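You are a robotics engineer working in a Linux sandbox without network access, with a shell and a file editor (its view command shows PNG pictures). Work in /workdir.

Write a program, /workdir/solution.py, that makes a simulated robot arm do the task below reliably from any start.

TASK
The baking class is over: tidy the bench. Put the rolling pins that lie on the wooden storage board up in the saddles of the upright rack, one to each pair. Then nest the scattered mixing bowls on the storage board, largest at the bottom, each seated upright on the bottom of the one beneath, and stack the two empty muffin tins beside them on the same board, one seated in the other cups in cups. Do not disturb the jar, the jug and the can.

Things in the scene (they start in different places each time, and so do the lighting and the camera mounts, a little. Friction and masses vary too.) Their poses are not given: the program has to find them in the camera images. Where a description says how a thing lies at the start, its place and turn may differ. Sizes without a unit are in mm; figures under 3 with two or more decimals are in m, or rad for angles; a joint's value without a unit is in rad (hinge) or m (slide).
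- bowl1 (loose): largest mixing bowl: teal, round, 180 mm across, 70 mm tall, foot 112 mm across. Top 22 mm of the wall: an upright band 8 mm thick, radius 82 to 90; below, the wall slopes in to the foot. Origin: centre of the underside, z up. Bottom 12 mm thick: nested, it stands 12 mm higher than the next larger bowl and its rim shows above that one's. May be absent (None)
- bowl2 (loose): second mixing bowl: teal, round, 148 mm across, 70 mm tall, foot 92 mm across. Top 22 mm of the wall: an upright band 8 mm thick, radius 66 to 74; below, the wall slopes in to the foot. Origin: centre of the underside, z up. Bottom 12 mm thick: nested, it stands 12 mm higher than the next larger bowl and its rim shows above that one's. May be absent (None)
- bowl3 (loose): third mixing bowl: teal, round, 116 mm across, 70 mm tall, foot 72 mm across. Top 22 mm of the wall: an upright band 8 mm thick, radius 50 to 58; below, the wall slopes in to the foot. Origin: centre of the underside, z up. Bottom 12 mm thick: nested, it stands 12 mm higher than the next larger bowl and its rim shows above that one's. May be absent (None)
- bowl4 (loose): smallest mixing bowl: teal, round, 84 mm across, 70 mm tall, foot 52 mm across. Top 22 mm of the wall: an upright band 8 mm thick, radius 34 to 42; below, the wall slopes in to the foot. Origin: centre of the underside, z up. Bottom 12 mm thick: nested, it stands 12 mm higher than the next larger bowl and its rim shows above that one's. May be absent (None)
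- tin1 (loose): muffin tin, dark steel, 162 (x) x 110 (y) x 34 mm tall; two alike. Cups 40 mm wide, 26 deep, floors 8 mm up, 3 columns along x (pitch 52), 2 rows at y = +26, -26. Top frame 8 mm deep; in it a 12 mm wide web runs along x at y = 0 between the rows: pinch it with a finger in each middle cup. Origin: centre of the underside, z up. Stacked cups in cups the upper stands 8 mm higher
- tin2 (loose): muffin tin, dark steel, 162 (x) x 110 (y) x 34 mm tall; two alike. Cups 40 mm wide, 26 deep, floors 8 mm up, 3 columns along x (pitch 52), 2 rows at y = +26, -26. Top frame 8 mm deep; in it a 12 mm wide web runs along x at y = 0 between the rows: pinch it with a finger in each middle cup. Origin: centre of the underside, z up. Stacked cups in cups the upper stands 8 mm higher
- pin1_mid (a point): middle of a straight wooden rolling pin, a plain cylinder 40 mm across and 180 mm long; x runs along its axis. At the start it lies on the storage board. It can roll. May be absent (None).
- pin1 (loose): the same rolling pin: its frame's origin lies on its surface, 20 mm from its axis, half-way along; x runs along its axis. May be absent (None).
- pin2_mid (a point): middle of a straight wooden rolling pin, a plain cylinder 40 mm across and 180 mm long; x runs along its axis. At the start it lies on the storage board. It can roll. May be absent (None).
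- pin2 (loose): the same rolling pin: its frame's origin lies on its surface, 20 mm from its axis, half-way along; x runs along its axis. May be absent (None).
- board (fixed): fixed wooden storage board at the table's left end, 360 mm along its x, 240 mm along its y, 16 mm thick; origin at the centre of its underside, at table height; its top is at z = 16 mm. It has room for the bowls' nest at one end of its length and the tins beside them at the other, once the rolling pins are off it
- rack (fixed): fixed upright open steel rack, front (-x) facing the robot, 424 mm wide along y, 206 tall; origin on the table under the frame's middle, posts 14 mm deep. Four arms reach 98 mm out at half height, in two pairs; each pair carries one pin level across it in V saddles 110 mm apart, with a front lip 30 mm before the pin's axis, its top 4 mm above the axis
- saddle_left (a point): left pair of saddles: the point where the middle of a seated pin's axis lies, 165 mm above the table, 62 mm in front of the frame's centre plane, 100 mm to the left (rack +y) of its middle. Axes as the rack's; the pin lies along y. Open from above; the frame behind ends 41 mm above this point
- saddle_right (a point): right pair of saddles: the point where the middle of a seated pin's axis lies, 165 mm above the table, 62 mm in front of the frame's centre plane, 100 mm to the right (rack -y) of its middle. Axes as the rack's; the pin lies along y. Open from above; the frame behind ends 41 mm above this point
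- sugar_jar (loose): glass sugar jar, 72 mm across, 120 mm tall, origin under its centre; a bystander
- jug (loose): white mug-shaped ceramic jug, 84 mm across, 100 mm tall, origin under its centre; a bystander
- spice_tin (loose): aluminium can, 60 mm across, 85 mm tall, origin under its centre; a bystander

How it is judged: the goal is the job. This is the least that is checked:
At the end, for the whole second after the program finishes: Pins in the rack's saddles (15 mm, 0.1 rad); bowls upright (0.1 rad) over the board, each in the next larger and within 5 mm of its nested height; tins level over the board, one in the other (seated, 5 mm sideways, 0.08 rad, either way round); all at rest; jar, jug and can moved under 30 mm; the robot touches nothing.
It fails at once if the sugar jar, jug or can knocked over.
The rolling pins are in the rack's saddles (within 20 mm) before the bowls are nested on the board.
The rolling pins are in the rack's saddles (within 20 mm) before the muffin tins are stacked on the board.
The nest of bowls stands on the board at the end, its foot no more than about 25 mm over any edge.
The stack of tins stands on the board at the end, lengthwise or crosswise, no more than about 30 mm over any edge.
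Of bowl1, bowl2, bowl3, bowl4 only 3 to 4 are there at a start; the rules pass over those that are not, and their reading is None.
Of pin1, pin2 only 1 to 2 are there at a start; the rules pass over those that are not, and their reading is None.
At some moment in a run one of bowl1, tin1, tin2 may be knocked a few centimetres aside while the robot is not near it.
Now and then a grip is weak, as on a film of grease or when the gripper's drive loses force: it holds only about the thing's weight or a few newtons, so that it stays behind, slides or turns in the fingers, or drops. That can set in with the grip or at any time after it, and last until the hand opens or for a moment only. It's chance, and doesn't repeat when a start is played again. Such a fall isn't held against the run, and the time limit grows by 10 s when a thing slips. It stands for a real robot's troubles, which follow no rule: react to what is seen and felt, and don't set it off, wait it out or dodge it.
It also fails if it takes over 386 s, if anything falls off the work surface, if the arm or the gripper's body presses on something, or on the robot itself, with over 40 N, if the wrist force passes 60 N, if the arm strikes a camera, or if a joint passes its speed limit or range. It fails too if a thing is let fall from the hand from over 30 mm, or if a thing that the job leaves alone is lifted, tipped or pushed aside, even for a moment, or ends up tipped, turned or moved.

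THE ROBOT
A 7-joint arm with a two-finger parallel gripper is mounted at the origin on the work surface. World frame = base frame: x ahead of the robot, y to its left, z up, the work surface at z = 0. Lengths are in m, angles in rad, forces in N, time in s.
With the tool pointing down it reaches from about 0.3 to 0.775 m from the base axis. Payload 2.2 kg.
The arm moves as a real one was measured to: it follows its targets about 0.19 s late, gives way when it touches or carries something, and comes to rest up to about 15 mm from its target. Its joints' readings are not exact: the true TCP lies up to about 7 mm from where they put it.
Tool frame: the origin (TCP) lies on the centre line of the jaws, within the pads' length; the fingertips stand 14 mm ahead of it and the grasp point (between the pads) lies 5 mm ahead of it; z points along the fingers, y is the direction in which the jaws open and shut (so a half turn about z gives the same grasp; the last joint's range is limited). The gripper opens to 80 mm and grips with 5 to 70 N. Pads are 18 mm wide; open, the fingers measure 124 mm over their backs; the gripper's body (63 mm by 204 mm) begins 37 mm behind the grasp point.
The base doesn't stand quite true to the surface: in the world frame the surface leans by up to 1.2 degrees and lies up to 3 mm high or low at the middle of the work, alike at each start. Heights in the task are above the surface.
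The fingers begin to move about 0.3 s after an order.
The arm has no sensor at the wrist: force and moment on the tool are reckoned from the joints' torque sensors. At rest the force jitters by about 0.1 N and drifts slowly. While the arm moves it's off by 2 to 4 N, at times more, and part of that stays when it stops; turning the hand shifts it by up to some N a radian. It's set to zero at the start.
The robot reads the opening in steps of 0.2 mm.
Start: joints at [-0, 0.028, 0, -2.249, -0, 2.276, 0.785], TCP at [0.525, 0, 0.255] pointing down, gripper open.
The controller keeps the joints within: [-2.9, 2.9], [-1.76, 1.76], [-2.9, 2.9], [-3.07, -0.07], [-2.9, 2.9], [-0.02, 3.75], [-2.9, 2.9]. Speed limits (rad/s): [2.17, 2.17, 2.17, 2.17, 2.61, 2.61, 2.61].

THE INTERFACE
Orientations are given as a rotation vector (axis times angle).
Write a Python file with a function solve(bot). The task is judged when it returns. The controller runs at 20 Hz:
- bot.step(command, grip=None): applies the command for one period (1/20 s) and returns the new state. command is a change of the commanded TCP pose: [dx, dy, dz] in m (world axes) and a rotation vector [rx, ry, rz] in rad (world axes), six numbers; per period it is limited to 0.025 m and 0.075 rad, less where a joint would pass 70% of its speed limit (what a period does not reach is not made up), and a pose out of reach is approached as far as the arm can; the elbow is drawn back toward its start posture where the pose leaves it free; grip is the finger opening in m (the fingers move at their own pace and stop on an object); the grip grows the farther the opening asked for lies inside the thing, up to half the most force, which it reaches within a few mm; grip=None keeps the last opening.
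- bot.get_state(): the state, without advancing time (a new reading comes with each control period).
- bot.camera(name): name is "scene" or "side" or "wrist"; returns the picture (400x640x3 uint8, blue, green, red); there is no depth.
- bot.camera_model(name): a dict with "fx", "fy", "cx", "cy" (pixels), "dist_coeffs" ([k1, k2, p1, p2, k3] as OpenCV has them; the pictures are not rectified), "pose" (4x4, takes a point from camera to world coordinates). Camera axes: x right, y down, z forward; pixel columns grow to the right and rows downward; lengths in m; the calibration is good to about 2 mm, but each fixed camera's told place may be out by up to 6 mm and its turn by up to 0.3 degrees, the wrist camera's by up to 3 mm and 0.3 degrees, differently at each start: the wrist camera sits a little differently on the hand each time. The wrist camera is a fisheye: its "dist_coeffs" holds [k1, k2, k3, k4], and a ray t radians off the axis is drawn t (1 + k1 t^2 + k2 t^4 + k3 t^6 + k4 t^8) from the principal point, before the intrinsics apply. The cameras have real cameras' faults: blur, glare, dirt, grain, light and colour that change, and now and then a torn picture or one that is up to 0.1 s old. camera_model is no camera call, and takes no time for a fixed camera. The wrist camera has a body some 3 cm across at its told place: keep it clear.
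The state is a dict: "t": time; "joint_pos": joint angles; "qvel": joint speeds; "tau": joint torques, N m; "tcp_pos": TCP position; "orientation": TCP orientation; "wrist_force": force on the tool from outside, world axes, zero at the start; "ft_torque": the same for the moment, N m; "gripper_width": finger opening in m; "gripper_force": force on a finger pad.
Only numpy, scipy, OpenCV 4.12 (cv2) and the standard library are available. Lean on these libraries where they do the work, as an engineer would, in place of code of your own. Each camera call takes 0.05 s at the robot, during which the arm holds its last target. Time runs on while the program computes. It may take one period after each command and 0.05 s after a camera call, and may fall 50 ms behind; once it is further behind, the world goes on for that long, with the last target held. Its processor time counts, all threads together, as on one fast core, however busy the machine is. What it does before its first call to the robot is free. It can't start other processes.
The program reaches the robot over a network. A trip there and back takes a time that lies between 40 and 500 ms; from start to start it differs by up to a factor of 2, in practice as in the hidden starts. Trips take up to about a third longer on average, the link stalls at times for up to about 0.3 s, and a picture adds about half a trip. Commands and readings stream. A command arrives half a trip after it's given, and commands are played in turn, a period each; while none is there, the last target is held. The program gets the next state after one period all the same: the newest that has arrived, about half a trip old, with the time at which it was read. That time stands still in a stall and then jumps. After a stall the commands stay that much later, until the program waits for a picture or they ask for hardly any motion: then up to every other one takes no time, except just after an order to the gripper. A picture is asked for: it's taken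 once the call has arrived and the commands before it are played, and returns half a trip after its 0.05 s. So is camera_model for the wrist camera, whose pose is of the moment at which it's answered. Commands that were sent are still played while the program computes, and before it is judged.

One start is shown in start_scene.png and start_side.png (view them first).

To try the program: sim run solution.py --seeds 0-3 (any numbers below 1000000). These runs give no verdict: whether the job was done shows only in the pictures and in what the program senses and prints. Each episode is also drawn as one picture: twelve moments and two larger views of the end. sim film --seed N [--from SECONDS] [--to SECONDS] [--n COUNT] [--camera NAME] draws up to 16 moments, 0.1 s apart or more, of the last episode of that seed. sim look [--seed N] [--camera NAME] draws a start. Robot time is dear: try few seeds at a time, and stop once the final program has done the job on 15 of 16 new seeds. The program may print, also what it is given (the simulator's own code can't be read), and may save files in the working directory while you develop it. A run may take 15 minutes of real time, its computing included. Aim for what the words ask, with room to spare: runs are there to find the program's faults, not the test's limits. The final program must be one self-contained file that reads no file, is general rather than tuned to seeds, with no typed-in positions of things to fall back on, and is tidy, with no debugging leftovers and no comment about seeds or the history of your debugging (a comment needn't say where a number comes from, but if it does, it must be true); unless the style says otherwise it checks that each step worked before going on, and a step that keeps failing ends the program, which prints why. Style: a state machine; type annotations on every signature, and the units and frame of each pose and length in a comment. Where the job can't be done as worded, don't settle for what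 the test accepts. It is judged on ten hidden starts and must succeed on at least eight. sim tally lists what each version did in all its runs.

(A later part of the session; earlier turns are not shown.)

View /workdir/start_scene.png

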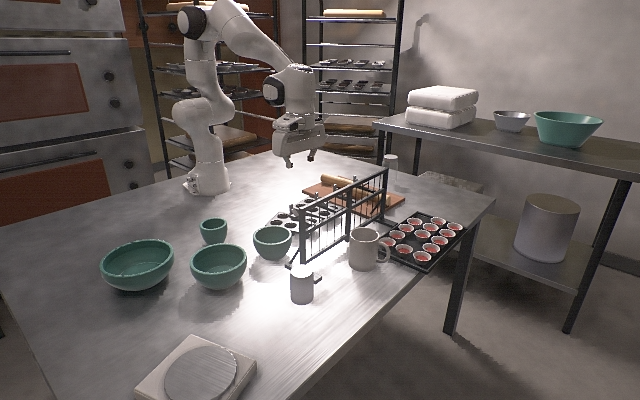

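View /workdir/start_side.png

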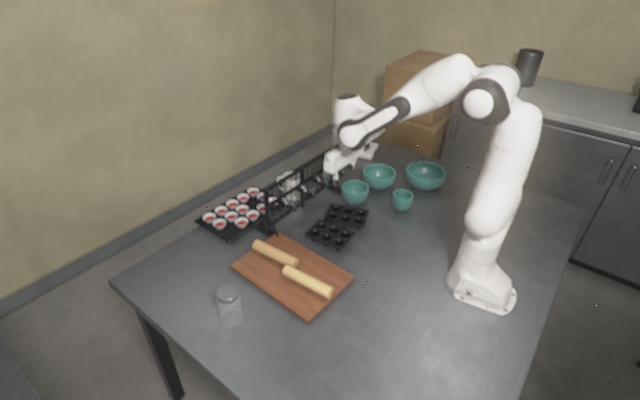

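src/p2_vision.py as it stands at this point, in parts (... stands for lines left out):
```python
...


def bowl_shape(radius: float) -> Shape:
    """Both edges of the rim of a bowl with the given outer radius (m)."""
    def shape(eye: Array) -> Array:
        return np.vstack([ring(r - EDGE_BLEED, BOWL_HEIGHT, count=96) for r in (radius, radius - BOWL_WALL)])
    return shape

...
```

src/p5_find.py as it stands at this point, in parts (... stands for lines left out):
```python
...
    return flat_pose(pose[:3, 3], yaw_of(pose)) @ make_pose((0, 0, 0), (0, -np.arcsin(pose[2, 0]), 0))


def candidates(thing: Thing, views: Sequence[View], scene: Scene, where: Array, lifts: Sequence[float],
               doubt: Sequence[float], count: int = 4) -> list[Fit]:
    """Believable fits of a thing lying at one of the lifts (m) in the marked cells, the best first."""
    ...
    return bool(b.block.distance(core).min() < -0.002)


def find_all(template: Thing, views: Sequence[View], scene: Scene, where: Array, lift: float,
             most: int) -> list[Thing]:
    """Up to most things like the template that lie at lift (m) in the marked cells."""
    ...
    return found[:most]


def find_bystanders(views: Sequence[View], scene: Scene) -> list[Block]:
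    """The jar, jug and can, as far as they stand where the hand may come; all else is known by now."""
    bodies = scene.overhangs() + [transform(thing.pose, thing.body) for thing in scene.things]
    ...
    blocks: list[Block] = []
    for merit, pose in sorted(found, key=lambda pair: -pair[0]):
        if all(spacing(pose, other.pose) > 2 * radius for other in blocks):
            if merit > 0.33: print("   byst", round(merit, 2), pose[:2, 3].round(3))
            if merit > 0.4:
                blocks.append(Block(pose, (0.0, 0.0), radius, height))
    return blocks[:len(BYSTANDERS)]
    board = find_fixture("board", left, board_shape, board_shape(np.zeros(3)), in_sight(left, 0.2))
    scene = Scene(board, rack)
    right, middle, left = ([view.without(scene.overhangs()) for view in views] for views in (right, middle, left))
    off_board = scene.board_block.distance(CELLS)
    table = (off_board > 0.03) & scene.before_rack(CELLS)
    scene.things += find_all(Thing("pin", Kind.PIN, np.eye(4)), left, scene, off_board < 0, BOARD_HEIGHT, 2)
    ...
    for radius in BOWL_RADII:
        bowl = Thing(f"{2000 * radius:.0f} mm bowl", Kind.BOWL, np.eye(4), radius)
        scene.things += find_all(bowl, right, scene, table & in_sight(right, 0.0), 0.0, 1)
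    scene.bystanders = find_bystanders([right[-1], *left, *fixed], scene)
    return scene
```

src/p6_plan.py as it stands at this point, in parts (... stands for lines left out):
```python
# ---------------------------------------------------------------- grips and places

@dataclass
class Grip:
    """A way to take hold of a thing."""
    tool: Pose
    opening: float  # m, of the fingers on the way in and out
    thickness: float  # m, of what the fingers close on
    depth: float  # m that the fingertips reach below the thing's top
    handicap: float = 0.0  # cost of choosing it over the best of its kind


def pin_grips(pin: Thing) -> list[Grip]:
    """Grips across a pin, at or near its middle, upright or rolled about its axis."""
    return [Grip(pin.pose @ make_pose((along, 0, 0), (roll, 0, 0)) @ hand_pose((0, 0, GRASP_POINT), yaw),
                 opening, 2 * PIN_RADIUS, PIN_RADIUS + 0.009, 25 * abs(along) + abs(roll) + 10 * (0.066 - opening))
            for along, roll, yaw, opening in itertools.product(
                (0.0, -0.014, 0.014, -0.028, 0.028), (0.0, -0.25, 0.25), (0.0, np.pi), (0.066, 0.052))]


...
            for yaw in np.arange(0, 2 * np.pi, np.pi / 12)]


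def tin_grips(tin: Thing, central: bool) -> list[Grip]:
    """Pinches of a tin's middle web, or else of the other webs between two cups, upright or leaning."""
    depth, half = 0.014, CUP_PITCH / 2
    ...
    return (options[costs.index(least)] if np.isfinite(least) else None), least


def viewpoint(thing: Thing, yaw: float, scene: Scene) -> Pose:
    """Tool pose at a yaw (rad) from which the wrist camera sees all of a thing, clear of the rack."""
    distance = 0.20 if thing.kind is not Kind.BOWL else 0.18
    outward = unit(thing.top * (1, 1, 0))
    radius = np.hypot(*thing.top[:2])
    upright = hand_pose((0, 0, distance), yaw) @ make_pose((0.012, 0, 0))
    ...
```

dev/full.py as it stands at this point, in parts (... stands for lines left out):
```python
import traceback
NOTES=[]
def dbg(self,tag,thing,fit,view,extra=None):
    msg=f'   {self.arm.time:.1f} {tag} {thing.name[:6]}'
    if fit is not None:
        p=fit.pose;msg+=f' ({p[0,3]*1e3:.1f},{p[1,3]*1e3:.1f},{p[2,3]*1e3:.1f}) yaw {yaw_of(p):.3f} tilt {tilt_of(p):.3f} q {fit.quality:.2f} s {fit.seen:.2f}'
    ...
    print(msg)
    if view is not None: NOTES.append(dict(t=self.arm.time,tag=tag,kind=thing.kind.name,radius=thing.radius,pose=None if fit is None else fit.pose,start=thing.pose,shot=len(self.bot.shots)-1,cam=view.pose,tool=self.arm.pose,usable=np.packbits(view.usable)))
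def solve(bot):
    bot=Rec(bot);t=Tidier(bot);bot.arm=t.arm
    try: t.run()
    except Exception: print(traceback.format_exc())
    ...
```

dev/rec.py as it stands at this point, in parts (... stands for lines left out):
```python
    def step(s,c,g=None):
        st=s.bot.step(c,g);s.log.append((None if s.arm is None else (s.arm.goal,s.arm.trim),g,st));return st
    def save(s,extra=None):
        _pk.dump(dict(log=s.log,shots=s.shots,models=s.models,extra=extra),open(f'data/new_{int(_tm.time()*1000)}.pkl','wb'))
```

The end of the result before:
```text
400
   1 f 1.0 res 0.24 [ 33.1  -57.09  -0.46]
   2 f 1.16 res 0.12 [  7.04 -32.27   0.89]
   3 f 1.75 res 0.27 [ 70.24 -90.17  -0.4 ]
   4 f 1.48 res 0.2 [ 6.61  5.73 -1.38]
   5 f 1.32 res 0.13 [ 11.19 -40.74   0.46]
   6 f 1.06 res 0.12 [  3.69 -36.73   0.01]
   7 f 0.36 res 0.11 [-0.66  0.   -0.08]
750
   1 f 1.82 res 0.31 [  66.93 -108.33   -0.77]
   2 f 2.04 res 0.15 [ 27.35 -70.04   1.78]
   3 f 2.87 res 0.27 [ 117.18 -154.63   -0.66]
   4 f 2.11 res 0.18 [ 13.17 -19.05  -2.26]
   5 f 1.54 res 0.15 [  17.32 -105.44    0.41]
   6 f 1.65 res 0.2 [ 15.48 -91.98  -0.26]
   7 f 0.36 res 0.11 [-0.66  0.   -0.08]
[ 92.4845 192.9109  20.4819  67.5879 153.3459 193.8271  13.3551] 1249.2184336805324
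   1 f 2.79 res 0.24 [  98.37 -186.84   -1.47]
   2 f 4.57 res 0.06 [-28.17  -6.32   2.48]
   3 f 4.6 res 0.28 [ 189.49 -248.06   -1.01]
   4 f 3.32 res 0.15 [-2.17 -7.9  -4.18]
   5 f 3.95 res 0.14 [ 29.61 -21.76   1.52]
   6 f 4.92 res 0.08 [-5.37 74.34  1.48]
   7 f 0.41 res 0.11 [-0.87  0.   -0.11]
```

```bash
cd /workdir; python3 - <<'E'
s=open('src/p3_arm.py').read()
a=s.index('PERIOD = 0.05');b=s.index('def wrist_angle')
s=s[:a]+'''# How the arm gives way, fitted to slow test motions: stiffness at the joints (N m/rad) and at the
# tool (N/m, N m/rad), and the joints' dry friction (N m).
JOINT_STIFFNESS = np.diag([40.0, 30.0, 50.0, 25.0, 35.0, 25.0, 10.0])
TOOL_STIFFNESS = np.diag([400.0] * 3 + [15.0] * 3)
FRICTION = np.array([0.8, 1.05, 0.8, 1.1, 1.0, 0.95, 0.32])
REVERSAL = 0.002  # rad of a joint's motion over which its friction is taken to build up
PERIOD = 0.05  # s
LAG = 8  # periods from a command to the reading that shows it carried out
TOUCH = 3.5  # N of sudden upward force that mean contact
WRIST_TRAVEL = 2.65  # rad that the last joint is used to either side of its middle


def kinematics(joints: Array) -> tuple[Pose, Array]:
    """Tool pose and Jacobian (m and rad per rad, bench axes) for joint angles (rad)."""
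    pose, frames = BASE, []
    for (a, d, alpha), angle in zip(LINKS, joints):
        pose = pose @ make_pose((a, 0, 0), (alpha, 0, 0)) @ flat_pose((0, 0, d), angle)
        frames.append(pose)
    tool = pose @ FLANGE
    axes, origins = np.array(frames)[:, :3, 2], np.array(frames)[:, :3, 3]
    return tool, np.c_[np.cross(axes, tool[:3, 3] - origins), axes].T


'''+s[b:]
s=s.replace("self.pose = tool_pose(state","self.pose, self.jacobian = kinematics(state")
s=s.replace("        self.trim = np.zeros(6)  # target minus goal, as difference() gives it\n","        self.trim = np.zeros(6)  # learnt offset of the target from the goal, as difference() gives it\n        self.rubbing = np.zeros(7)  # per joint, the share of its friction (-1 to 1) to push against\n")
a=s.index('    def step(');b=s.index('    def untrimmed_error')
s=s[:a]+'''    def step(self, goal: Pose | None = None, trimming: Array | float = 1.0) -> None:
        """One period toward goal; trimming scales, per bench axis, how fast errors are trimmed away."""
        goal = self.goal if goal is None else goal
        correction = np.zeros(6)
        if self.fresh and np.any(trimming):
            correction = GAIN * trimming * self.untrimmed_error()
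        self.trim = np.clip(self.trim + correction, *np.outer((-1, 1), [0.04] * 3 + [0.12] * 3))
        jacobian = self.jacobian
        motion = np.linalg.pinv(jacobian) @ (difference(goal, self.goal) + correction)
        self.rubbing = np.clip(self.rubbing + motion / REVERSAL, -1, 1)
        lead = jacobian @ np.linalg.solve(JOINT_STIFFNESS + jacobian.T @ TOOL_STIFFNESS @ jacobian,
                                          FRICTION * self.rubbing)
        target = displaced(goal, self.trim + lead)
        command = (difference(target, self.sent).reshape(2, 3) @ BASE[:3, :3]).ravel()  # base axes
        self.goal, self.sent = goal, target
        self.past.append((goal, self.trim))
        self.read(self.bot.step(command, self.opening))
        if self.watch:
            self.watch()

'''+s[b:]
s=s.replace('''        if not self.trail or self.time > self.trail[-1][0]:
''','''        self.fresh = not self.trail or self.time > self.trail[-1][0]  # false while the link stalls
        if self.fresh:
''')
s=s.replace("PERIOD = 0.05  # s\n","PERIOD = 0.05  # s\nGAIN = 0.2  # share of an error that is trimmed away per period\n")
a=s.index('    def lower(');b=s.index('    def set_fingers')
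s=s[:a]+'''    def lower(self, height: float, speed: float) -> bool:
        """Lowers the TCP to a height (m) at speed (m/s); stops early, and says so, if it meets something."""
        forces = deque([self.force[2]] * 12, 12)
        free, lingering = self.force[2], LAG + 2
        while lingering:
            drop = np.clip(self.goal[2, 3] - height, 0, speed * PERIOD)
            lingering -= bool(drop < 1e-6 and self.fresh)
            self.step(shifted(self.goal, (0, 0, -drop)), np.array([1, 1, 0, 1, 1, 1]))
            forces.append(self.force[2])
            pressed, behind = min(forces[-1], forces[-2]), self.pose[2, 3] - self.goal[2, 3]
            if (pressed - np.median(list(forces)[:6]) > TOUCH or pressed - free > 2 * TOUCH
                    or behind > 0.012 + speed):
                self.goal = shifted(self.goal, (0, 0, behind - 0.001))
                return True
        return False

'''+s[b:]
open('src/p3_arm.py','w').write(s)
E
cat >> dev/lib.py <<'E'
def tool_pose(q): return kinematics(q)[0]
E
cat > dev/mock.py <<'E'
from lib import *
import lib
class Mock:
    def __init__(s,delay=5,f=(1,1.16,1.2,1.4,1.25,1.06,.36),kx=400):
        s.q=np.array([0,.028,0,-2.249,0,2.276,.785]);s.q0=s.q.copy();s.qt=s.q.copy();s.t=0;s.buf=deque([s.q.copy()]*delay);s.f=np.array(f);s.v=np.zeros(7);s.T=fk(s.q);s.kx=kx;s.load=0
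    def get_state(s): return dict(t=s.t,joint_pos=s.q.copy(),wrist_force=np.zeros(3),gripper_width=.08,gripper_force=0)
    def step(s,c,g=None):
        s.T=displaced(s.T,c);J=jac(s.qt);Ji=np.linalg.pinv(J)
        s.qt=s.qt+.02*(np.eye(7)-Ji@J)@(s.q0-s.qt)
        for _ in range(2): s.qt=s.qt+Ji@difference(s.T,fk(s.qt))
        s.buf.append(s.qt);qt=s.buf.popleft();J=jac(s.q)
        K=np.diag([40,30,50,25,35,25,10.])+J.T@np.diag([s.kx]*3+[15]*3)@J;D=np.diag([4,6,5,5,3,2,1.])+J.T@np.diag([37]*3+[2]*3)@J
        for _ in range(3):
            tau=K@(qt-s.q)+J[2]*(-s.load)+np.array([0,1,0,-1,0,0,0.])*.5
            for _ in range(12):
                for j in range(7):
                    r=tau[j]-D[j]@s.v+D[j,j]*s.v[j];s.v[j]=np.sign(r)*max(abs(r)-s.f[j],0)/D[j,j]
            s.q=s.q+s.v*.05/3
        s.t+=.05;return s.get_state()
def trial(**kw):
    m=Mock(**kw);a=Arm(m);out=[]
    for p,y in(((.55,-.32,.1),1),((.52,.39,.13),.8),((.38,-.33,.1),.5),((.39,.3,.08),1.6),((.45,.1,.06),3),((.6,-.1,.06),0)):
        a.move(hand_pose(np.add(p,(0,0,.06)),y));a.wait(.6);a.move(hand_pose(p,y),speed=.1,rounding=.4);t=a.time;a.settle(.0012);ts=a.time-t
        e=[];a.watch=lambda:e.append(np.linalg.norm(difference(a.goal,a.pose)[:2]));a.lower(p[2]-.03,.02);a.watch=None
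        ez=difference(a.goal,a.pose)[2];t=a.time;a.settle(.0015)
        out.append((ts,max(e)*1e3,abs(ez)*1e3,a.time-t))
    return np.r_[np.mean(out,0),np.max(out,0)].round(1)
F0=FRICTION.copy()
for fs,rev,gain,lag in((0,.002,.25,8),(1,.002,.2,8),(1,.001,.2,8),(1,.004,.2,8),(1,.002,.12,8),(1,.001,.12,8),(.8,.001,.2,8),(1.15,.002,.2,8),(1,.002,.2,10),(1,.002,.35,10)):
    lib.FRICTION=F0*fs;lib.REVERSAL=rev;lib.GAIN=gain;lib.LAG=lag
    print(fs,rev,gain,lag,trial(),trial(delay=8),trial(delay=4,f=np.array((1,1.16,1.2,1.4,1.25,1.06,.36))*.8))
E
export OMP_NUM_THREADS=1 OPENBLAS_NUM_THREADS=1; time python3 dev/mock.py
```

```text
0 0.002 0.25 8 [4.  4.2 5.4 1.  4.  5.3 8.2 1.2] [ 3.5  5.4  9.6  3.5  4.   8.2 11.7  4. ] [3.2 2.5 1.9 0.7 4.  3.9 3.5 1.2]
1 0.002 0.2 8 [2.1 1.1 0.8 0.2 4.  1.6 1.5 0.7] [2.5 1.9 0.7 0.3 4.  2.6 2.1 1. ] [1.9 1.  0.7 1.  3.7 1.6 1.6 2.5]
1 0.001 0.2 8 [1.1 1.4 0.8 0.4 1.8 2.5 2.  0.9] [2.6 1.5 1.  0.4 4.  2.  2.1 1. ] [0.9 1.2 0.6 0.2 2.4 2.4 1.  0.6]
1 0.004 0.2 8 [2.  1.2 0.9 0.3 4.  1.7 2.  0.8] [2.9 1.7 1.1 0.4 4.  2.4 2.2 1.2] [2.  1.4 0.8 0.2 3.5 3.4 1.5 0.4]
1 0.002 0.12 8 [1.3 1.3 0.8 0.3 2.7 2.8 1.8 0.7] [2.4 1.5 1.2 0.3 4.  2.  2.5 0.7] [1.9 1.  0.6 0.4 4.  2.4 1.4 1.2]
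1 0.001 0.12 8 [1.5 1.  0.8 0.4 2.7 2.1 2.1 0.9] [2.6 1.2 1.1 0.5 4.  2.  1.7 1.3] [1.7 1.1 0.5 0.2 3.8 2.5 1.1 0.5]
0.8 0.001 0.2 8 [2.  1.2 1.2 0.3 4.  2.6 2.9 0.8] [2.6 2.  1.4 0.4 4.  2.7 3.5 1.1] [1.  1.3 0.7 0.2 2.  2.7 1.4 0.6]
1.15 0.002 0.2 8 [1.4 1.5 0.4 0.2 4.  2.9 0.7 0.4] [2.5 1.5 0.9 0.3 4.  2.5 1.6 1. ] [2.9 1.6 1.  0.7 4.  2.6 1.4 2. ]
1 0.002 0.2 10 [2.  1.4 0.7 0.2 4.  3.5 1.4 0.7] [2.2 1.7 1.  0.3 3.2 1.9 2.3 0.7] [1.4 1.2 0.6 0.6 4.  3.1 1.  2. ]
1 0.002 0.35 10 [1.4 1.3 0.7 0.3 2.  2.3 2.2 0.6] [2.2 1.9 0.7 0.6 4.  3.2 1.6 2.2] [0.9 1.  0.5 0.2 1.4 2.1 0.9 0.3]

real	2m2.689s
user	2m2.230s
sys	0m0.248s
```

```bash
cd /workdir; python3 - <<'E'
def sub(f,*pairs):
    s=open(f).read()
    for a,b in pairs:
        assert a in s,(f,a)
        s=s.replace(a,b)
    open(f,'w').write(s)
def between(f,a,b,new):
    s=open(f).read();i=s.index(a);j=s.index(b,i) if b else len(s)
    open(f,'w').write(s[:i]+new+s[j:])
sub('src/p3_arm.py',("REVERSAL = 0.002","REVERSAL = 0.0015"),("GAIN = 0.2 ","GAIN = 0.25 "),("LAG = 8","LAG = 9"),
("WRIST_TRAVEL =","BUMP = 20.0  # N of change in force that mean a collision on the way\nWRIST_TRAVEL ="),
('''        for values in path:
            self.step(from_coordinates(values))
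''','''        free = self.force
        for values in path:
            self.step(from_coordinates(values))
            if np.linalg.norm(self.force - free) > BUMP:
                self.move_back()
                raise Setback("the hand bumped into something")
'''),
('''    def settle(''','''    def move_back(self) -> None:
        """Takes the goal back along its recent path, to where it was before the latest reading."""
        for goal, _ in list(self.past)[::-1]:
            self.step(goal, 0.0)

    def settle('''))
sub('src/p2_vision.py',('''    """Both edges of the rim of a bowl with the given outer radius (m)."""''','''    """The rim of a bowl with the given outer radius (m), less where it merges with the wall below."""'''),
('''        return np.vstack([ring(r - EDGE_BLEED, BOWL_HEIGHT, count=96) for r in (radius, radius - BOWL_WALL)])''','''        outer, inner = (ring(r - EDGE_BLEED, BOWL_HEIGHT, count=96) for r in (radius, radius - BOWL_WALL))
        return np.vstack([outer[outer[:, :2] @ eye[:2] <= radius ** 2], inner])'''))
sub('src/p4_world.py',('''    """An obstacle: a rectangle with rounded corners, solid from its top down to the surface."""''','''    """An obstacle: a level rectangle with rounded corners, solid between two heights."""'''),
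("    top: float  # m, bench\n","    top: float  # m, bench\n    bottom: float = 0.0  # m, bench\n"),
('''        return Block(flat_pose(self.top, yaw_of(self.pose)), half, self.radius,
                     transform(self.pose, self.body)[:, 2].max())''','''        heights = transform(self.pose, self.body)[:, 2]
        return Block(flat_pose(self.top, yaw_of(self.pose)), half, self.radius, heights.max(), heights.min())'''),
("(0.049, 0.006), 0.0, 0.169)","(0.049, 0.006), 0.0, 0.169, 0.120)"),
('''    """Least distance (m) from points (m, bench) to the blocks; negative if they overlap."""''','''    """Least distance (m) from points (m, bench) to the blocks or the room beneath; negative within."""'''))
between('src/p4_world.py','def route(',None,'''def raised(tool: Pose, points: Array, blocks: Iterable[Block], margin: float) -> Pose:
    """The tool pose, raised until its points (m, tool frame) are margin (m) above the blocks they are in."""
    placed, rise = transform(tool, points), 0.0
    for block in blocks:
        heights = placed[(block.distance(placed) < 0.002) & (placed[:, 2] > block.bottom - 0.01), 2]
        rise = max(rise, block.top + margin - heights.min(initial=np.inf))
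    return shifted(tool, (0, 0, rise))


def heights_along(path: Array, offsets: Array, blocks: Sequence[Block], floor: float, margin: float) -> Array:
    """Lowest heights (m) of the TCP along a path of tool coordinates that keep it clear of the blocks.

    offsets (m, bench axes) lead from the TCP to the points of the hand, per step. The blocks are
    passed at margin (m), except as far as an end of the path lies closer to them.
    """
    way = np.r_[0, np.cumsum(size_of(np.diff(path * (1, 1, 0, 1, 1, 1), axis=0)))]
    placed = offsets[..., :2] + path[:, None, :2].astype(np.float32)
    needed = np.minimum(floor, path[0, 2] + way)
    needed[[0, -1]] = path[[0, -1], 2]
    for block in blocks:
        rows = np.flatnonzero(block.distance(path) < 0.22)
        tall = offsets[0, :, 2] + max(floor, path[0, 2], path[-1, 2]) > block.bottom - margin
        if len(rows) and tall.any():
            keep = np.full(len(path), margin)
            for end, gone in ((0, way), (-1, way[-1] - way)):
                low = tall & (offsets[end, :, 2] + path[end, 2] < block.top)
                keep = np.minimum(keep, block.distance(placed[end, low]).min(initial=1.0) - 0.002 + 0.3 * gone)
            over = tall & (block.distance(placed[rows]) < keep[rows, None])
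            needed[rows] = np.maximum(needed[rows], ((block.top + margin - offsets[rows, :, 2]) * over).max(axis=1))
    return np.max(needed - (np.abs(way - way[:, None]) - 0.015).clip(0), axis=1)


def route(start: Pose, goal: Pose, points: Array, blocks: Sequence[Block], floor: float,
          margin: float) -> list[Pose]:
    """Tool poses from above start to above goal that keep points (m, tool frame) clear of the blocks.

    Of a few ways across the bench the lowest is taken, with the TCP no lower than floor (m) and
    margin (m) to spare.
    """
    first, last = (to_coordinates(raised(pose, points, blocks, margin)) for pose in (start, goal))
    span = last[:2] - first[:2]
    share = np.linspace(0, 1, int(max(np.linalg.norm(span) / 0.015, abs(last[5] - first[5]) / 0.12)) + 3)
    straight = first + np.outer(share, last - first)
    offsets = np.array([points @ from_coordinates(values)[:3, :3].T for values in straight], np.float32)
    sideways = np.r_[-span[1], span[0], np.zeros(4)] / max(0.4, np.linalg.norm(span))
    paths = [straight + np.outer(bow * np.sin(np.pi * share), sideways) for bow in (0.0, -0.06, 0.06, -0.12, 0.12)]
    costs = []
    for path in paths:
        path[:, 2] = heights_along(path, offsets, blocks, floor, margin)
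        radius = np.linalg.norm(path[:, :2], axis=1)
        length = size_of(np.diff(path, axis=0)).sum()
        costs.append(length * np.mean(path[:, 2] - floor + 0.05) + np.abs(radius - radius.clip(*REACH)).max()
                     + 0.05 * np.abs(radius - radius.clip(0.36, 0.70)).mean())
    return [from_coordinates(values) for values in paths[int(np.argmin(costs))]]


''')
between('src/p5_find.py','def find_all(','def find_bystanders','''def find_all(templates: Sequence[Thing], views: Sequence[View], scene: Scene, where: Array, lift: float,
             most: int) -> list[Thing]:
    """Things that lie at lift (m) in the marked cells, up to most like each template."""
    fits = [(fit, template) for template in templates
            for fit in candidates(template, views, scene, where, [lift], LYING, 5 * most - 2)]
    found: list[Thing] = []
    for fit, template in sorted(fits, key=lambda pair: -pair[0].merit):
        thing = template.at(fit.pose)
        if (sum(other.name == thing.name for other in found) < most
                and not any(coincide(thing, other) for other in found)
                and any(has_its_colour(thing, view, scene) for view in views)):
            dbg(None, "found", thing, fit, None)
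            found.append(thing)
    return found


def find_pins(views: Sequence[View], scene: Scene) -> list[Thing]:
    """The pins that lie on the board."""
    return find_all([Thing("pin", Kind.PIN, np.eye(4))], views, scene, scene.board_block.distance(CELLS) < 0,
                    BOARD_HEIGHT, 2)


''')
between('src/p5_find.py','    off_board = scene','    scene.bystanders =','''    table = (scene.board_block.distance(CELLS) > 0.03) & scene.before_rack(CELLS)
    tins = [Thing("tin", Kind.TIN, np.eye(4))]
    bowls = [Thing(f"{2000 * radius:.0f} mm bowl", Kind.BOWL, np.eye(4), radius) for radius in BOWL_RADII]
    scene.things = (find_pins(left, scene)
                    + find_all(tins, middle, scene, table & in_sight(middle[:1], TIN_HEIGHT), 0.0, 2)
                    + find_all(bowls, right, scene, table & in_sight(right, 0.0), 0.0, 1))
''')
sub('src/p5_find.py',('''            if merit > 0.33: print("   byst", round(merit, 2), pose[:2, 3].round(3))\n''','''            dbg(None, "byst", None, None, None, np.r_[pose[:2, 3], merit / 10]) if merit > 0.33 else 0\n'''),
('''def candidates(''','''def facing(pose: Pose, yaw: float) -> Pose:
    """The pose of a thing that is alike either way round, with its x within a quarter turn of yaw (rad)."""
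    return pose if abs(wrap(yaw_of(pose) - yaw)) < np.pi / 2 else pose @ flat_pose((0, 0, 0), np.pi)


def candidates('''))
sub('src/p6_plan.py',("(0.0, -0.25, 0.25)","(0.0, -0.3, 0.3)"),
('''    distance = 0.20 if thing.kind is not Kind.BOWL else 0.18
''','''    distance = 0.22 if thing.kind is Kind.PIN else 0.18
'''))
E
cat > src/p7_task.py <<'E'
# ---------------------------------------------------------------- the job

class State(Enum):
    SURVEY = auto()  # find everything
    CHOOSE = auto()  # take on the next thing
    LOCATE = auto()  # measure it from close by and choose a grip
    GRASP = auto()  # take hold of it and lift it
    CARRY = auto()  # bring it above its place
    PLACE = auto()  # set it down and let go
    VERIFY = auto()  # see that it is where it belongs
    INSPECT = auto()  # look over the work done so far
    RECOVER = auto()  # empty the hand and back off after a setback
    DONE = auto()
    FAILED = auto()


# Tool poses from which the wrist camera looks over the bench's thirds, in the order of the tour.
OVERVIEWS = (("middle", hand_pose((0.47, 0.02, 0.40), 0.0, 0.15)),
             ("right", hand_pose((0.43, -0.33, 0.43), 0.0, 0.18)),
             ("right", hand_pose((0.50, -0.30, 0.42), 0.0, 0.45)),
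             ("middle", hand_pose((0.52, 0.05, 0.42), 0.0, 0.45)),
             ("left", hand_pose((0.45, 0.29, 0.44), 0.0, 0.30)),
             ("left", hand_pose((0.45, 0.42, 0.43), 0.0, 0.42)))
MOST_SETBACKS = 4  # per thing; one more ends the program
NEST_X, STACK_X = 0.095, -0.113  # m, board frame, whose x points away from the robot
RACK_LEAN = 0.35  # rad by which the hand leans away from the rack's frame
CARRY_HEIGHT = 0.050  # m under a carried thing: a short fall, yet above any tin
CARRY_MARGIN = 0.018  # m between a carried thing and what it passes
KNOCK = 0.045  # m by which a thing may have been pushed since it was last seen


class Tidier:
    """The state machine. Each state's method does its step, checks it and names the next state."""

    scene: Scene
    thing: Thing  # the one being dealt with
    grip: Grip
    target: Pose  # where the thing is to lie

    def __init__(self, bot: Any) -> None:
        self.bot, self.arm = bot, Arm(bot)
        models = {name: bot.camera_model(name) for name in ("wrist", "scene", "side")}
        self.lenses = {name: Lens(model) for name, model in models.items()}
        self.fixed_poses = {name: BASE @ models[name]["pose"] for name in ("scene", "side")}
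        state = bot.get_state()
        # The wrist camera's pose in the tool frame.
        self.mount = np.linalg.inv(make_pose(state["tcp_pos"], state["orientation"])) @ models["wrist"]["pose"]
        self.held: Pose | None = None  # the thing's pose in the tool frame, while it is in the hand
        self.aside = False  # whether the thing is only being moved to where it can be gripped anew
        self.doubted: set[Kind] = {Kind.PIN}  # the work that wants a look before more is built on it
        self.setbacks: Counter[Thing | None] = Counter()
        self.subject: Thing | None = None  # what a setback is counted against

    def run(self) -> None:
        """Steps through the states until the job is done or a step has failed too often."""
        steps = {State.SURVEY: self.survey, State.CHOOSE: self.choose, State.LOCATE: self.locate,
                 State.GRASP: self.grasp, State.CARRY: self.carry, State.PLACE: self.place,
                 State.VERIFY: self.verify, State.INSPECT: self.inspect, State.RECOVER: self.recover}
        state = State.SURVEY
        while state in steps:
            try:
                state = steps[state]()
            except Setback as setback:
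                self.arm.watch = None
                self.setbacks[self.subject] += 1
                self.say(f"{state.name} failed: {setback}")
                if self.setbacks[self.subject] > MOST_SETBACKS:
                    state = State.FAILED
                elif state is not State.SURVEY:
                    state = State.RECOVER
        self.say("the bench is tidy" if state is State.DONE else "giving up, as that keeps failing")

    def say(self, message: str) -> None:
        """Prints a line of the log."""
        print(f"{self.arm.time:5.1f} s  {message}")

    # ---- seeing

    def picture(self) -> Array:
        """A wrist picture, taken once the arm has come to rest."""
        self.arm.wait(0.3)
        for _ in range(40):
            if self.arm.still:
                break
            self.arm.step(trimming=0.0)
        picture = self.bot.camera("wrist")
        self.arm.read(self.bot.get_state())
        return picture

    def wrist_view(self, picture: Array, tool: Pose) -> View:
        """The view of a wrist picture taken at a tool pose, less what the fingers hide."""
        view = View(picture, self.lenses["wrist"], tool @ self.mount)
        return view.without(transform(tool, finger) for finger in finger_points(self.arm.width, 0.002))

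    def look(self) -> View:
        """What the wrist camera sees now."""
        return self.wrist_view(self.picture(), self.arm.pose)

    def examine(self, thing: Thing, yaw: float) -> bool:
        """Goes to measure a thing from close by, the hand at a yaw (rad); tells whether it was there."""
        self.travel(viewpoint(thing, yaw, self.scene))
        lift = thing.pose[2, 3] - thing.rest
        for lifts in ([lift], [lift + 0.02, self.scene.support(thing.pose)]):
            pose = measure(thing, self.look(), self.scene, within(thing.pose, 0.09), lifts)
            if pose is not None:
                thing.pose = facing(pose, yaw)
                return True
        return False

    def hunt(self, thing: Thing) -> None:
        """Looks over the bench, nearest part first, for a thing that is not where it was."""
        for _, tool in sorted(OVERVIEWS, key=lambda entry: spacing(entry[1], thing.pose)):
            self.travel(tool)
            view = self.look()
            where = in_sight([view], 0.03) & self.scene.before_rack(CELLS)
            pose = measure(thing, view, self.scene, where, (0.005, 0.030))
            if pose is not None:
                thing.pose = pose
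                return
        raise Setback(f"the {thing.name} is nowhere to be seen lying so that it can be gripped")

    def check_hold(self) -> View:
        """Measures how the thing sits in the hand, and checks that it has neither slid nor turned."""
        thing, view = self.thing, self.look()
        pivot = transform(np.linalg.inv(self.held), (0, 0, GRASP_POINT))
        fits: list[Fit] = []
        for slide, droop, swing in ((0, 0, 0), (0.006, 0, 0), (0, 0.15, 0), (0, 0.3, 0), (0, 0, 0.2), (0, 0, -0.2)):
            start = self.arm.pose @ make_pose((0, 0, slide), (droop, swing, 0)) @ self.held
            fits.append(refine([view], thing.shape, start, (0.002, 0.003, 0.05, 0.03), 16.0, pivot))
            if fits[0].quality > 0.5:
                break
        fit = max(fits, key=lambda fit: fit.quality + 0.15 * (fit is fits[0]))
        held = np.linalg.inv(self.arm.pose) @ fit.pose
        change = difference(held @ make_pose(pivot), self.held @ make_pose(pivot))
        dbg(self, "hold", thing, fit, view, change)
        slid, turn = np.linalg.norm(change[:3]), np.linalg.norm(change[4 if thing.kind is Kind.PIN else 3:5])
        shifted_much = slid > (0.005 if thing.kind is Kind.BOWL else 0.008) or turn > 0.12
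        if fit.quality > 0.35 and thing.kind is not Kind.PIN and (shifted_much or thing.kind is Kind.TIN):
            self.held = held
            if shifted_much and not self.aside:
                raise Setback(f"the {thing.name} slid {1000 * slid:.0f} mm and turned {turn:.2f} rad in the hand")
        return view

    # ---- moving

    def travel(self, goal: Pose) -> None:
        """Moves the empty hand to a tool pose, over whatever is in the way."""
        start = self.arm.goal
        if size_of(difference(goal, start)) > 0.002:
            floor = min(start[2, 3], goal[2, 3])
            stops = route(start, goal, hand_points(self.arm.opening), self.scene.blocks(), floor, 0.025)
            self.arm.move(*stops, goal, speed=0.28)

    def watch_grip(self, width: float) -> None:
        """Raises a Setback if the fingers no longer hold the thing at width (m)."""
        if abs(self.arm.width - width) > 0.003:
            raise Setback(f"the {self.thing.name} slipped in the fingers")

    def let_go(self) -> None:
        """Opens the fingers and draws them back out of the thing."""
        arm, thing = self.arm, self.thing
        arm.watch, self.held = None, None
        arm.set_fingers(self.grip.opening if thing.kind is Kind.TIN else self.grip.thickness + 0.015)
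        arm.move(arm.goal @ make_pose((0, 0, -self.grip.depth - 0.025)), speed=0.08, rounding=0.3)
        arm.opening = FULL_OPEN

    # ---- the states

    def survey(self) -> State:
        """Looks over the bench, finds the camera's true place on the hand by the fingers, then the things."""
        shots, fixed = [], []
        for part, tool in OVERVIEWS:
            self.arm.move(shifted(tool, np.array([-0.01, 0.01, 0.01]) * self.setbacks[None]))
            shots.append((part, self.picture(), self.arm.pose))
            if part == "right" and not fixed:
                fixed = [View(self.bot.camera(name), self.lenses[name], pose)
                         for name, pose in self.fixed_poses.items()]
        fingers = refine([View(picture, self.lenses["wrist"], self.mount) for _, picture, _ in shots],
                         finger_shape, np.eye(4), (0.003, 0.003, 1e-5, 0.002), 16.0)
        dbg(self, "fingers", None, fingers, None)
        if fingers.quality > 0.35:
            self.mount = np.linalg.inv(fingers.pose) @ self.mount
        views = {name: [self.wrist_view(picture, tool) for part, picture, tool in shots if part == name]
                 for name in ("right", "middle", "left")}
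        self.scene = read_scene(**views, fixed=fixed)
        pins, bowls, tins = (len(self.scene.all_of(kind)) for kind in Kind)
        found = f"pins: {pins}, bowls: {bowls}, tins: {tins}"
        if pins < 1 or bowls < 3 or tins < 2:
            raise Setback(f"too few things were found ({found})")
        self.say(f"found {found}")
        return State.CHOOSE

    def choose(self) -> State:
        """Takes on the next thing: pins, then bowls from the largest, then tins, the handier first."""
        self.subject = None
        for kind in Kind:
            things = self.scene.all_of(kind)
            waiting = [thing for thing in things if not thing.done]
            if kind in self.doubted and len(waiting) < len(things) and (kind is not Kind.PIN or not waiting):
                return State.INSPECT
            if kind is not Kind.BOWL and len(waiting) > 1:
                waiting.sort(key=lambda thing: (-round(thing.pose[2, 3] / 0.04), best_grip(thing, self.scene)[1]))
            if waiting:
                self.thing = self.subject = waiting[0]
                return State.LOCATE
        self.doubted = set(Kind)
        return State.INSPECT

    def locate(self) -> State:
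        """Measures the thing with the hand turned as it will grip, until it lies where it was expected."""
        thing = self.thing
        for _ in range(4):
            before, (grip, _) = thing.pose, best_grip(thing, self.scene)
            if not self.examine(thing, yaw_of(grip.tool) if grip else 0.0):
                self.hunt(thing)
            elif spacing(thing.pose, before) < 0.025:
                grip, cost = best_grip(thing, self.scene, self.arm.goal)
                if grip is None:
                    raise Setback(f"there is no room to grip the {thing.name}")
                dbg(self, "grip", thing, None, None, np.r_[to_coordinates(grip.tool), cost / 1000])
                self.grip, self.aside = grip, not grip.sure or lies_on_its_fellows(thing, self.scene)
                return State.GRASP
        raise Setback(f"the {thing.name} could not be measured")

    def grasp(self) -> State:
        """Goes down into the grip, closes, lifts a little and checks the hold."""
        arm, thing, grip = self.arm, self.thing, self.grip
        arm.opening = grip.opening
        self.travel(shifted(grip.tool, (0, 0, grip.depth + 0.012)))
        arm.settle(0.003 if thing.kind is Kind.PIN else 0.002)
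        if arm.lower(grip.tool[2, 3], 0.03) and arm.pose[2, 3] > grip.tool[2, 3] + 0.003:
            raise Setback(f"the fingers met something above the {thing.name}")
        arm.settle(0.002 if thing.kind is Kind.PIN else 0.0015)
        arm.set_fingers(0.0)
        dbg(self, "closed", thing, None, None, np.r_[arm.width, arm.squeeze / 1000, difference(arm.pose, grip.tool), arm.force / 1000])
        if abs(arm.width - grip.thickness) > 0.005:
            raise Setback(f"the fingers closed to {1000 * arm.width:.0f} mm on the {thing.name}")
        if thing.kind is not Kind.BOWL:
            thing.pose = facing(thing.pose, yaw_of(grip.tool))
        # Closing squares the thing to the jaws and draws it in between them.
        self.held = np.linalg.inv(grip.tool) @ thing.pose
        self.held[[0, 2], 3] += (np.linalg.inv(arm.pose) @ grip.tool)[[0, 2], 3]
        arm.watch = partial(self.watch_grip, arm.width)
        arm.move(shifted(arm.goal, (0, 0, CARRY_MARGIN)), speed=0.06, rounding=0.3)
        self.check_hold()
        return State.CARRY

    def carry(self) -> State:
        """Brings the thing above its place, as low over the bench as what lies between allows."""
        arm, thing, scene = self.arm, self.thing, self.scene
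        below = [] if self.aside or thing.kind is Kind.PIN else scene.placed(thing.kind)
        self.target = best_place(thing, self.held, arm.goal, self.grip, scene, self.aside)
        release = self.target @ np.linalg.inv(self.held)
        dbg(self, "place", thing, None, None, np.r_[to_coordinates(release), self.aside / 1000])
        load = transform(self.held, thing.body)
        floor = arm.goal[2, 3] - transform(arm.goal, load)[:, 2].min() + CARRY_HEIGHT
        blocks = scene.blocks(thing) + [replace(other.block, rounding=other.radius + KNOCK) for other in below]
        stops = route(arm.goal, shifted(release, (0, 0, CARRY_MARGIN)),
                      np.vstack([hand_points(arm.width), load]), blocks, floor, CARRY_MARGIN)
        if stops[0][2, 3] > arm.goal[2, 3] + 0.02:
            arm.move(stops[0], speed=0.15, rounding=0.3)
        arm.move(*stops, speed=0.2)
        view = self.check_hold()
        if below and thing.kind is Kind.BOWL:
            view = view.without([transform(arm.pose, load)])
            fits = candidates(below[0], [view], scene, within(below[0].pose, 0.08), [BOARD_HEIGHT], LYING, 2)
            dbg(self, "nest", below[0], fits[0] if fits else None, view)
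            if fits and spacing(fits[0].pose, below[0].pose) > 0.004:
                offset = (fits[0].pose - below[0].pose)[:3, 3] * (1, 1, 0)
                for bowl in below:
                    bowl.pose = shifted(bowl.pose, offset)
                self.say(f"the nest has moved by {1000 * np.linalg.norm(offset):.0f} mm")
                return State.CARRY
        return State.PLACE

    def place(self) -> State:
        """Lines the thing up, lowers it until it stands, lets go and backs off."""
        arm, thing = self.arm, self.thing
        release = self.target @ np.linalg.inv(self.held)
        stacking = thing.kind is Kind.TIN and bool(self.scene.placed(Kind.TIN)) and not self.aside
        above = TIN_HEIGHT - TIN_STEP + 0.004 if stacking else 0.022 if thing.kind is Kind.PIN else 0.016
        arm.move(shifted(release, (0, 0, above)), speed=0.1, rounding=0.4)
        arm.settle(0.0012 if stacking else 0.002)
        for _ in range(3):  # a thing that hangs a little askew touches early and comes straight when pressed
            touched = arm.lower(release[2, 3] - 0.008, 0.018)
            dbg(self, "down", thing, None, None, np.r_[touched / 1000, difference(arm.pose, release), arm.force / 1000, arm.width])
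            if not touched or arm.pose[2, 3] < release[2, 3] + 0.003:
                break
        if arm.pose[2, 3] > release[2, 3] + 0.012 and not self.aside:
            raise Setback(f"the {thing.name} stuck above its place")
        arm.wait(0.2)
        thing.pose = flat_pose((*(arm.pose @ self.held)[:2, 3], self.target[2, 3]), yaw_of(self.target))
        self.let_go()
        return State.CHOOSE if self.aside else State.VERIFY

    def verify(self) -> State:
        """Looks at the thing in its place."""
        thing = self.thing
        if not self.examine(thing, yaw_of(self.arm.goal)):
            raise Setback(f"the {thing.name} is not seen in its place")
        if fault := fault_of(thing, self.scene):
            raise Setback(f"the {thing.name} {fault}")
        thing.done = True
        self.say(f"the {thing.name} is in place")
        return State.CHOOSE

    def inspect(self) -> State:
        """Measures the doubted work again; whatever is not as it should be is to be done anew."""
        scene = self.scene
        finished = all(thing.done for thing in scene.things) and self.doubted == set(Kind)
        for kind in (Kind.TIN, Kind.BOWL, Kind.PIN):
            things = scene.placed(kind)
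            if kind in self.doubted and things:
                (self.inspect_pins if kind is Kind.PIN else self.inspect_pile)(things)
            self.doubted.discard(kind)
        return State.DONE if finished and all(thing.done for thing in scene.things) else State.CHOOSE

    def inspect_pins(self, pins: Sequence[Thing]) -> None:
        """Sees that the pins are still in the rack and, until it is built on, that the board is bare."""
        scene = self.scene
        self.travel(hand_pose(transform(scene.rack, (-0.21, 0.17, 0.42)), 0.0, 0.35))
        view = self.look()
        for pin in pins:
            if measure(pin, view, scene, within(pin.pose, 0.02), [pin.pose[2, 3] - pin.rest]) is None:
                self.undo(pin, "" if self.examine(pin, yaw_of(pin.pose)) and not fault_of(pin, scene)
                          else "is no longer in its saddles")
        if len(scene.all_of(Kind.PIN)) < len(SADDLES) and not scene.placed(Kind.BOWL):
            scene.things += find_pins([view.without(scene.overhangs())], scene)[:1]

    def inspect_pile(self, pile: Sequence[Thing]) -> None:
        """Measures the nest or the stack again, following it if it has been pushed as a whole."""
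        top, before = pile[-1], pile[-1].pose
        if not self.examine(top, yaw_of(before) if top.kind is Kind.TIN else yaw_of(self.arm.goal)):
            self.undo(top, "is not seen in its place")
            return
        if spacing(top.pose, before) > 0.003 and abs(top.pose[2, 3] - before[2, 3]) < 0.004:
            for thing in pile[:-1]:
                thing.pose = flat_pose((*top.pose[:2, 3], thing.pose[2, 3]), yaw_of(top.pose))
        self.undo(top, fault_of(top, self.scene))

    def undo(self, thing: Thing, fault: str) -> None:
        """Puts a thing back on the list of things to do, if it has a fault."""
        if fault:
            thing.done = False
            self.say(f"the {thing.name} {fault}")

    def recover(self) -> State:
        """Has what the hand still holds set down, or else opens the hand and backs off."""
        arm = self.arm
        arm.wait(0.5)
        if self.held is not None:
            thing, here = self.thing, arm.pose @ self.held
            if arm.width > 0.6 * self.grip.thickness and not self.aside:
                self.aside = True
                self.doubted.add(thing.kind)
                arm.watch = partial(self.watch_grip, arm.width)
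                return State.CARRY
            if arm.width > 0.6 * self.grip.thickness:
                arm.lower(FINGERTIP, 0.03)
            thing.pose = flat_pose((*here[:2, 3], self.scene.support(here) + thing.rest), yaw_of(here))
            if self.scene.board_block.distance(here[:3, 3]) < 0.1:
                self.doubted |= {Kind.BOWL, Kind.TIN}
        if arm.opening == 0.0:
            self.let_go()
        else:
            arm.move(arm.goal @ make_pose((0, 0, -0.04)), speed=0.1)
            arm.opening = FULL_OPEN
        return State.CHOOSE


def solve(bot: Any) -> None:
    """Does the job."""
    Tidier(bot).run()
E
python3 - <<'E'
def sub(f,*pairs):
    s=open(f).read()
    for a,b in pairs:
        assert a in s,(f,a)
        s=s.replace(a,b)
    open(f,'w').write(s)
def between(f,a,b,new):
    s=open(f).read();i=s.index(a);j=s.index(b,i) if b else len(s)
    open(f,'w').write(s[:i]+new+s[j:])
s=open('src/p7_task.py').read()
c=s[s.index('NEST_X, STACK_X'):s.index('CARRY_HEIGHT =')]
open('src/p7_task.py','w').write(s.replace(c,''))
sub('src/p4_world.py',('''    @property
    def board_block''','''    def placed(self, kind: Kind) -> list[Thing]:
        """The things of a kind that are in place, the lowest first."""
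        return sorted((thing for thing in self.all_of(kind) if thing.done), key=lambda thing: thing.pose[2, 3])

    @property
    def board_block'''),("for pin in self.all_of(Kind.PIN) if pin.done]","for pin in self.placed(Kind.PIN)]"))
sub('src/p5_find.py',('def find_all(','''def measure(thing: Thing, view: View, scene: Scene, where: Array, lifts: Sequence[float]) -> Pose | None:
    """Pose of a thing that lies about one of the lifts (m) high in the marked cells, if it is seen."""
    view = view if min(lifts) > 0.1 else view.without(scene.overhangs())
    others = [other for other in scene.all_of(thing.kind) if other is not thing]
    for fit in candidates(thing, [view], scene, where, lifts, LOOSE):
        seen = thing.at(fit.pose)
        mistaken = any(coincide(seen, other) and fit.pose[2, 3] < other.pose[2, 3] + 0.004 for other in others)
        if not mistaken and (spacing(fit.pose, thing.pose) < 0.012 or has_its_colour(seen, view, scene)):
            dbg(None, "measure", thing, fit, view)
            level = flat_pose((*fit.pose[:2, 3], scene.support(fit.pose) + thing.rest), yaw_of(fit.pose))
            slack = 2.5 if thing.kind is Kind.PIN else 1.0  # a pin's outline tells less of its height
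            if abs(level[2, 3] - fit.pose[2, 3]) < 0.004 * slack and tilt_of(fit.pose) < 0.05 * slack:
                return levelled(thing, refine([view], thing.shape, level, LYING, 4.0).pose)
            return fit.pose
    dbg(None, "unseen", thing, None, view)
    return None


def find_all('''))
sub('src/p6_plan.py',("@dataclass\nclass Grip",c+"\n\n@dataclass\nclass Grip"),
("    handicap: float = 0.0  # cost of choosing it over the best of its kind\n","    handicap: float = 0.0  # cost of choosing it over the best of its kind\n    sure: bool = True  # false if it will only do for moving the thing to a better spot\n"))
between('src/p6_plan.py','def tin_grips','def viewpoint','''def tin_grips(tin: Thing) -> list[Grip]:
    """Pinches of the webs between a tin's cups, upright or leaning; only the middle one is sure."""
    depth, half = 0.014, CUP_PITCH / 2
    webs = ([(x, 0.0, 0.0) for x in (0.0, -CUP_PITCH, CUP_PITCH)]
            + [(x, y, np.pi / 2) for x in (-half, half) for y in (-half, half)])
    return [Grip(tin.pose @ hand_pose((x, y, TIN_HEIGHT - depth + 0.004), yaw + flip, pitch)
                 @ make_pose((0, 0, 0.004 - FINGERTIP)), 0.035, CUP_PITCH - 2 * CUP_RADIUS, depth,
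                 4 * abs(pitch) + 2.5 * (x != 0), x == 0)
            for (x, y, yaw), flip, pitch in itertools.product(webs, (0.0, np.pi), (0.0, -0.2, 0.2, -0.35, 0.35))]


def lies_on_its_fellows(thing: Thing, scene: Scene) -> bool:
    """Whether a bowl or tin lies in or on those that are in place."""
    return any(coincide(thing, other) for other in scene.placed(thing.kind)) and thing.kind is not Kind.PIN


def best_grip(thing: Thing, scene: Scene, tool: Pose | None = None) -> tuple[Grip | None, float]:
    """The handiest grip on a thing, for a hand that comes from a tool pose, and its cost."""
    if thing.kind is Kind.BOWL:
        # In a nest only the top BOWL_FLOOR of the wall is free for the outer finger.
        grips = bowl_grips(thing, BOWL_FLOOR - 0.001 if scene.placed(Kind.BOWL) else BOWL_BAND - 0.004)
    else:
        grips = pin_grips(thing) if thing.kind is Kind.PIN else tin_grips(thing)
    beneath = scene.placed(thing.kind) if lies_on_its_fellows(thing, scene) else []
    blocks = [block for block in scene.blocks(thing, *beneath)
              if block.top > thing.top[2] - 0.012 and block.distance(thing.top) < 0.25]
    points = {opening: hand_points(opening) for opening in {grip.opening for grip in grips}}
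    costs = [grip.handicap + awkwardness(grip.tool, points[grip.opening], blocks)
             + 0.15 * abs(wrist_angle(grip.tool) + 0.5) + (0 if tool is None else 0.3 * turn_between(grip.tool, tool))
             for grip in grips]
    return (grips[int(np.argmin(costs))] if np.isfinite(min(costs)) else None), min(costs)


def free_spots(thing: Thing, here: Pose, scene: Scene) -> list[tuple[Pose, float]]:
    """Level poses for a thing on the bare surface near here, each with a cost for distance and lack of room."""
    blocks, spots = scene.blocks(thing), []
    for x, y in itertools.product(np.arange(-0.21, 0.16, 0.03), np.arange(-0.42, 0.31, 0.03)):
        pose = flat_pose((here[0, 3] + x, here[1, 3] + y, thing.rest), yaw_of(here))
        if 0.38 < np.hypot(*pose[:2, 3]) < 0.66 and pose[0, 3] > 0.3 and scene.before_rack(pose[:3, 3]):
            body = transform(pose, thing.body[::3])
            room = min(block.distance(body).min() for block in blocks)
            if room > 0.012:
                spots.append((pose, 8 * np.hypot(x, y) + 40 * max(0.0, 0.07 - room)))
    return sorted(spots, key=lambda spot: spot[1])[:12]


def homes(thing: Thing, held: Pose, scene: Scene) -> list[tuple[Pose, float]]:
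    """Poses in which a thing, held at a pose in the tool frame, belongs, each with a cost of choosing it."""
    below = scene.placed(thing.kind)
    if thing.kind is Kind.PIN:
        saddles = (scene.rack @ make_pose(saddle, (0, -RACK_LEAN, 0)) for saddle in SADDLES)
        free = next(saddle for saddle in saddles if all(spacing(saddle, pin.pose) > 0.1 for pin in below))
        roll = make_pose((0, 0, 0), (-np.arctan2(held[2, 1], -held[2, 2]), 0, 0))
        return [(free @ flat_pose((0, 0, 0), yaw) @ roll, 0.0) for yaw in (np.pi / 2, -np.pi / 2)]
    if thing.kind is Kind.BOWL:
        centre = below[-1].top if below else transform(scene.board, (NEST_X, 0.005, 0.0))
        height = BOARD_HEIGHT + len(below) * BOWL_FLOOR
        return [(flat_pose((*centre[:2], height), yaw), 0.0) for yaw in np.arange(0, 2 * np.pi, np.pi / 12)]
    if below:
        # With the hand turned as it was for the lower tin, the camera's and the arm's errors cancel.
        seat = flat_pose((*below[0].pose[:2, 3], BOARD_HEIGHT + TIN_STEP), yaw_of(below[0].pose))
        return [(seat, 0.0), (seat @ flat_pose((0, 0, 0), np.pi), 3.0)]
    crosswise = [((STACK_X, y), yaw, 10 * abs(y)) for y in (0.0, -0.028, 0.028) for yaw in (np.pi / 2, -np.pi / 2)]
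    lengthwise = [((-0.094, y), yaw, 2.0) for y in (0.0, -0.055, 0.055) for yaw in (0.0, np.pi)]
    return [(scene.board @ flat_pose((*centre, BOARD_HEIGHT), yaw), cost) for centre, yaw, cost in crosswise + lengthwise]


def best_place(thing: Thing, held: Pose, tool: Pose, grip: Grip, scene: Scene, aside: bool) -> Pose:
    """The handiest pose to set a thing down in, at home or else aside; held is its pose in the tool frame."""
    places = free_spots(thing, tool @ held, scene) if aside else homes(thing, held, scene)
    beneath = [] if aside or thing.kind is Kind.PIN else scene.placed(thing.kind)
    blocks = [block for block in scene.blocks(thing, *beneath) if block.top > BOARD_HEIGHT]
    points = HAND if thing.kind is Kind.PIN else hand_points(grip.opening)
    if thing.kind is Kind.TIN:
        points = np.vstack([points, transform(held, rectangle(TIN_HALF, TIN_HEIGHT)[:, :3])])
    releases = [pose @ np.linalg.inv(held) for pose, _ in places]
    costs = [cost + awkwardness(release, points, blocks) + 0.25 * turn_between(release, tool)
             for (_, cost), release in zip(places, releases)]
    if not np.isfinite(min(costs, default=np.inf)):
        raise Setback(f"there is no room to set the {thing.name} down")
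    return places[int(np.argmin(costs))][0]


def fault_of(thing: Thing, scene: Scene) -> str:
    """What is wrong with where a pin, or the top bowl or tin, lies; empty if it is where it belongs."""
    if thing.kind is Kind.PIN:
        local = np.linalg.inv(scene.rack) @ thing.pose
        off = min((local[:3, 3] - saddle for saddle in SADDLES), key=np.linalg.norm)
        seated = np.all(np.abs(off) < (0.007, 0.010, 0.012)) and abs(local[1, 0]) > np.cos(0.08)
        return "" if seated else f"is not seated in the saddles, but {np.round(1000 * off)} mm off"
    below = [other for other in scene.placed(thing.kind) if other is not thing]
    high = thing.pose[2, 3] - BOARD_HEIGHT - len(below) * (BOWL_FLOOR if thing.kind is Kind.BOWL else TIN_STEP)
    if tilt_of(thing.pose) > 0.06 or abs(high) > 0.004:
        return f"is tilted by {tilt_of(thing.pose):.2f} rad and lies {1000 * high:.0f} mm too high"
    if not below:
        overhang = scene.board_block.distance(transform(thing.pose, thing.body[thing.body[:, 2] == 0])).max()
        return f"stands {1000 * overhang:.0f} mm over the board's edge" if overhang > 0.005 else ""
    off = spacing(thing.pose, below[-1].pose)
    room = below[-1].radius - thing.radius if thing.kind is Kind.BOWL else 0.012
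    return f"lies {1000 * off:.0f} mm off the one beneath" if off > room else ""


''')
s=open('dev/full.py').read()
s=s.replace('''def dbg(self,tag,thing,fit,view,extra=None):
    msg=f'   {self.arm.time:.1f} {tag} {thing.name[:6]}\'''','''ME=[]
def dbg(self,tag,thing,fit,view,extra=None):
    self=ME[0]
    msg=f'   {self.arm.time:.1f} {tag} {thing.name[:6] if thing else ""}\'''').replace("bot.arm=t.arm","bot.arm=t.arm;ME.append(t)")
open('dev/full.py','w').write(s)
E
echo "def dbg(*a): pass" >> dev/lib.py
cat > dev/prun.sh <<'E'
#!/bin/bash
# prun.sh driver tag seeds : records are named by the start picture's hash, then matched by the log
d=$1; tag=$2
cat src/p*.py dev/rec.py dev/$d.py > dev/_$d.py
sim run dev/_$d.py --seeds $3 > data/$tag.log
python3 - <<P
import re,os
sd=None
for l in open('data/$tag.log'):
    m=re.match(r'seed (\d+):',l)
    if m: sd=m[1]
    m=re.search(r'saved (\S+)',l)
    if m: os.rename(m[1],f'data/r_{sd}.pkl')
P
E
chmod +x dev/prun.sh
sed -i "s|        _pk.dump(dict(log=s.log,shots=s.shots,models=s.models,extra=extra),open(f'data/new_{int(_tm.time()\*1000)}.pkl','wb'))|        f=f'data/new_{int(_tm.time()*1000)}_{int(s.shots[0][\"im\"].sum()) if s.shots else 0}.pkl';_pk.dump(dict(log=s.log,shots=s.shots,models=s.models,extra=extra),open(f,'wb'));print('saved',f)|" dev/rec.py
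time dev/prun.sh full a 0-1; cat data/a.log
```

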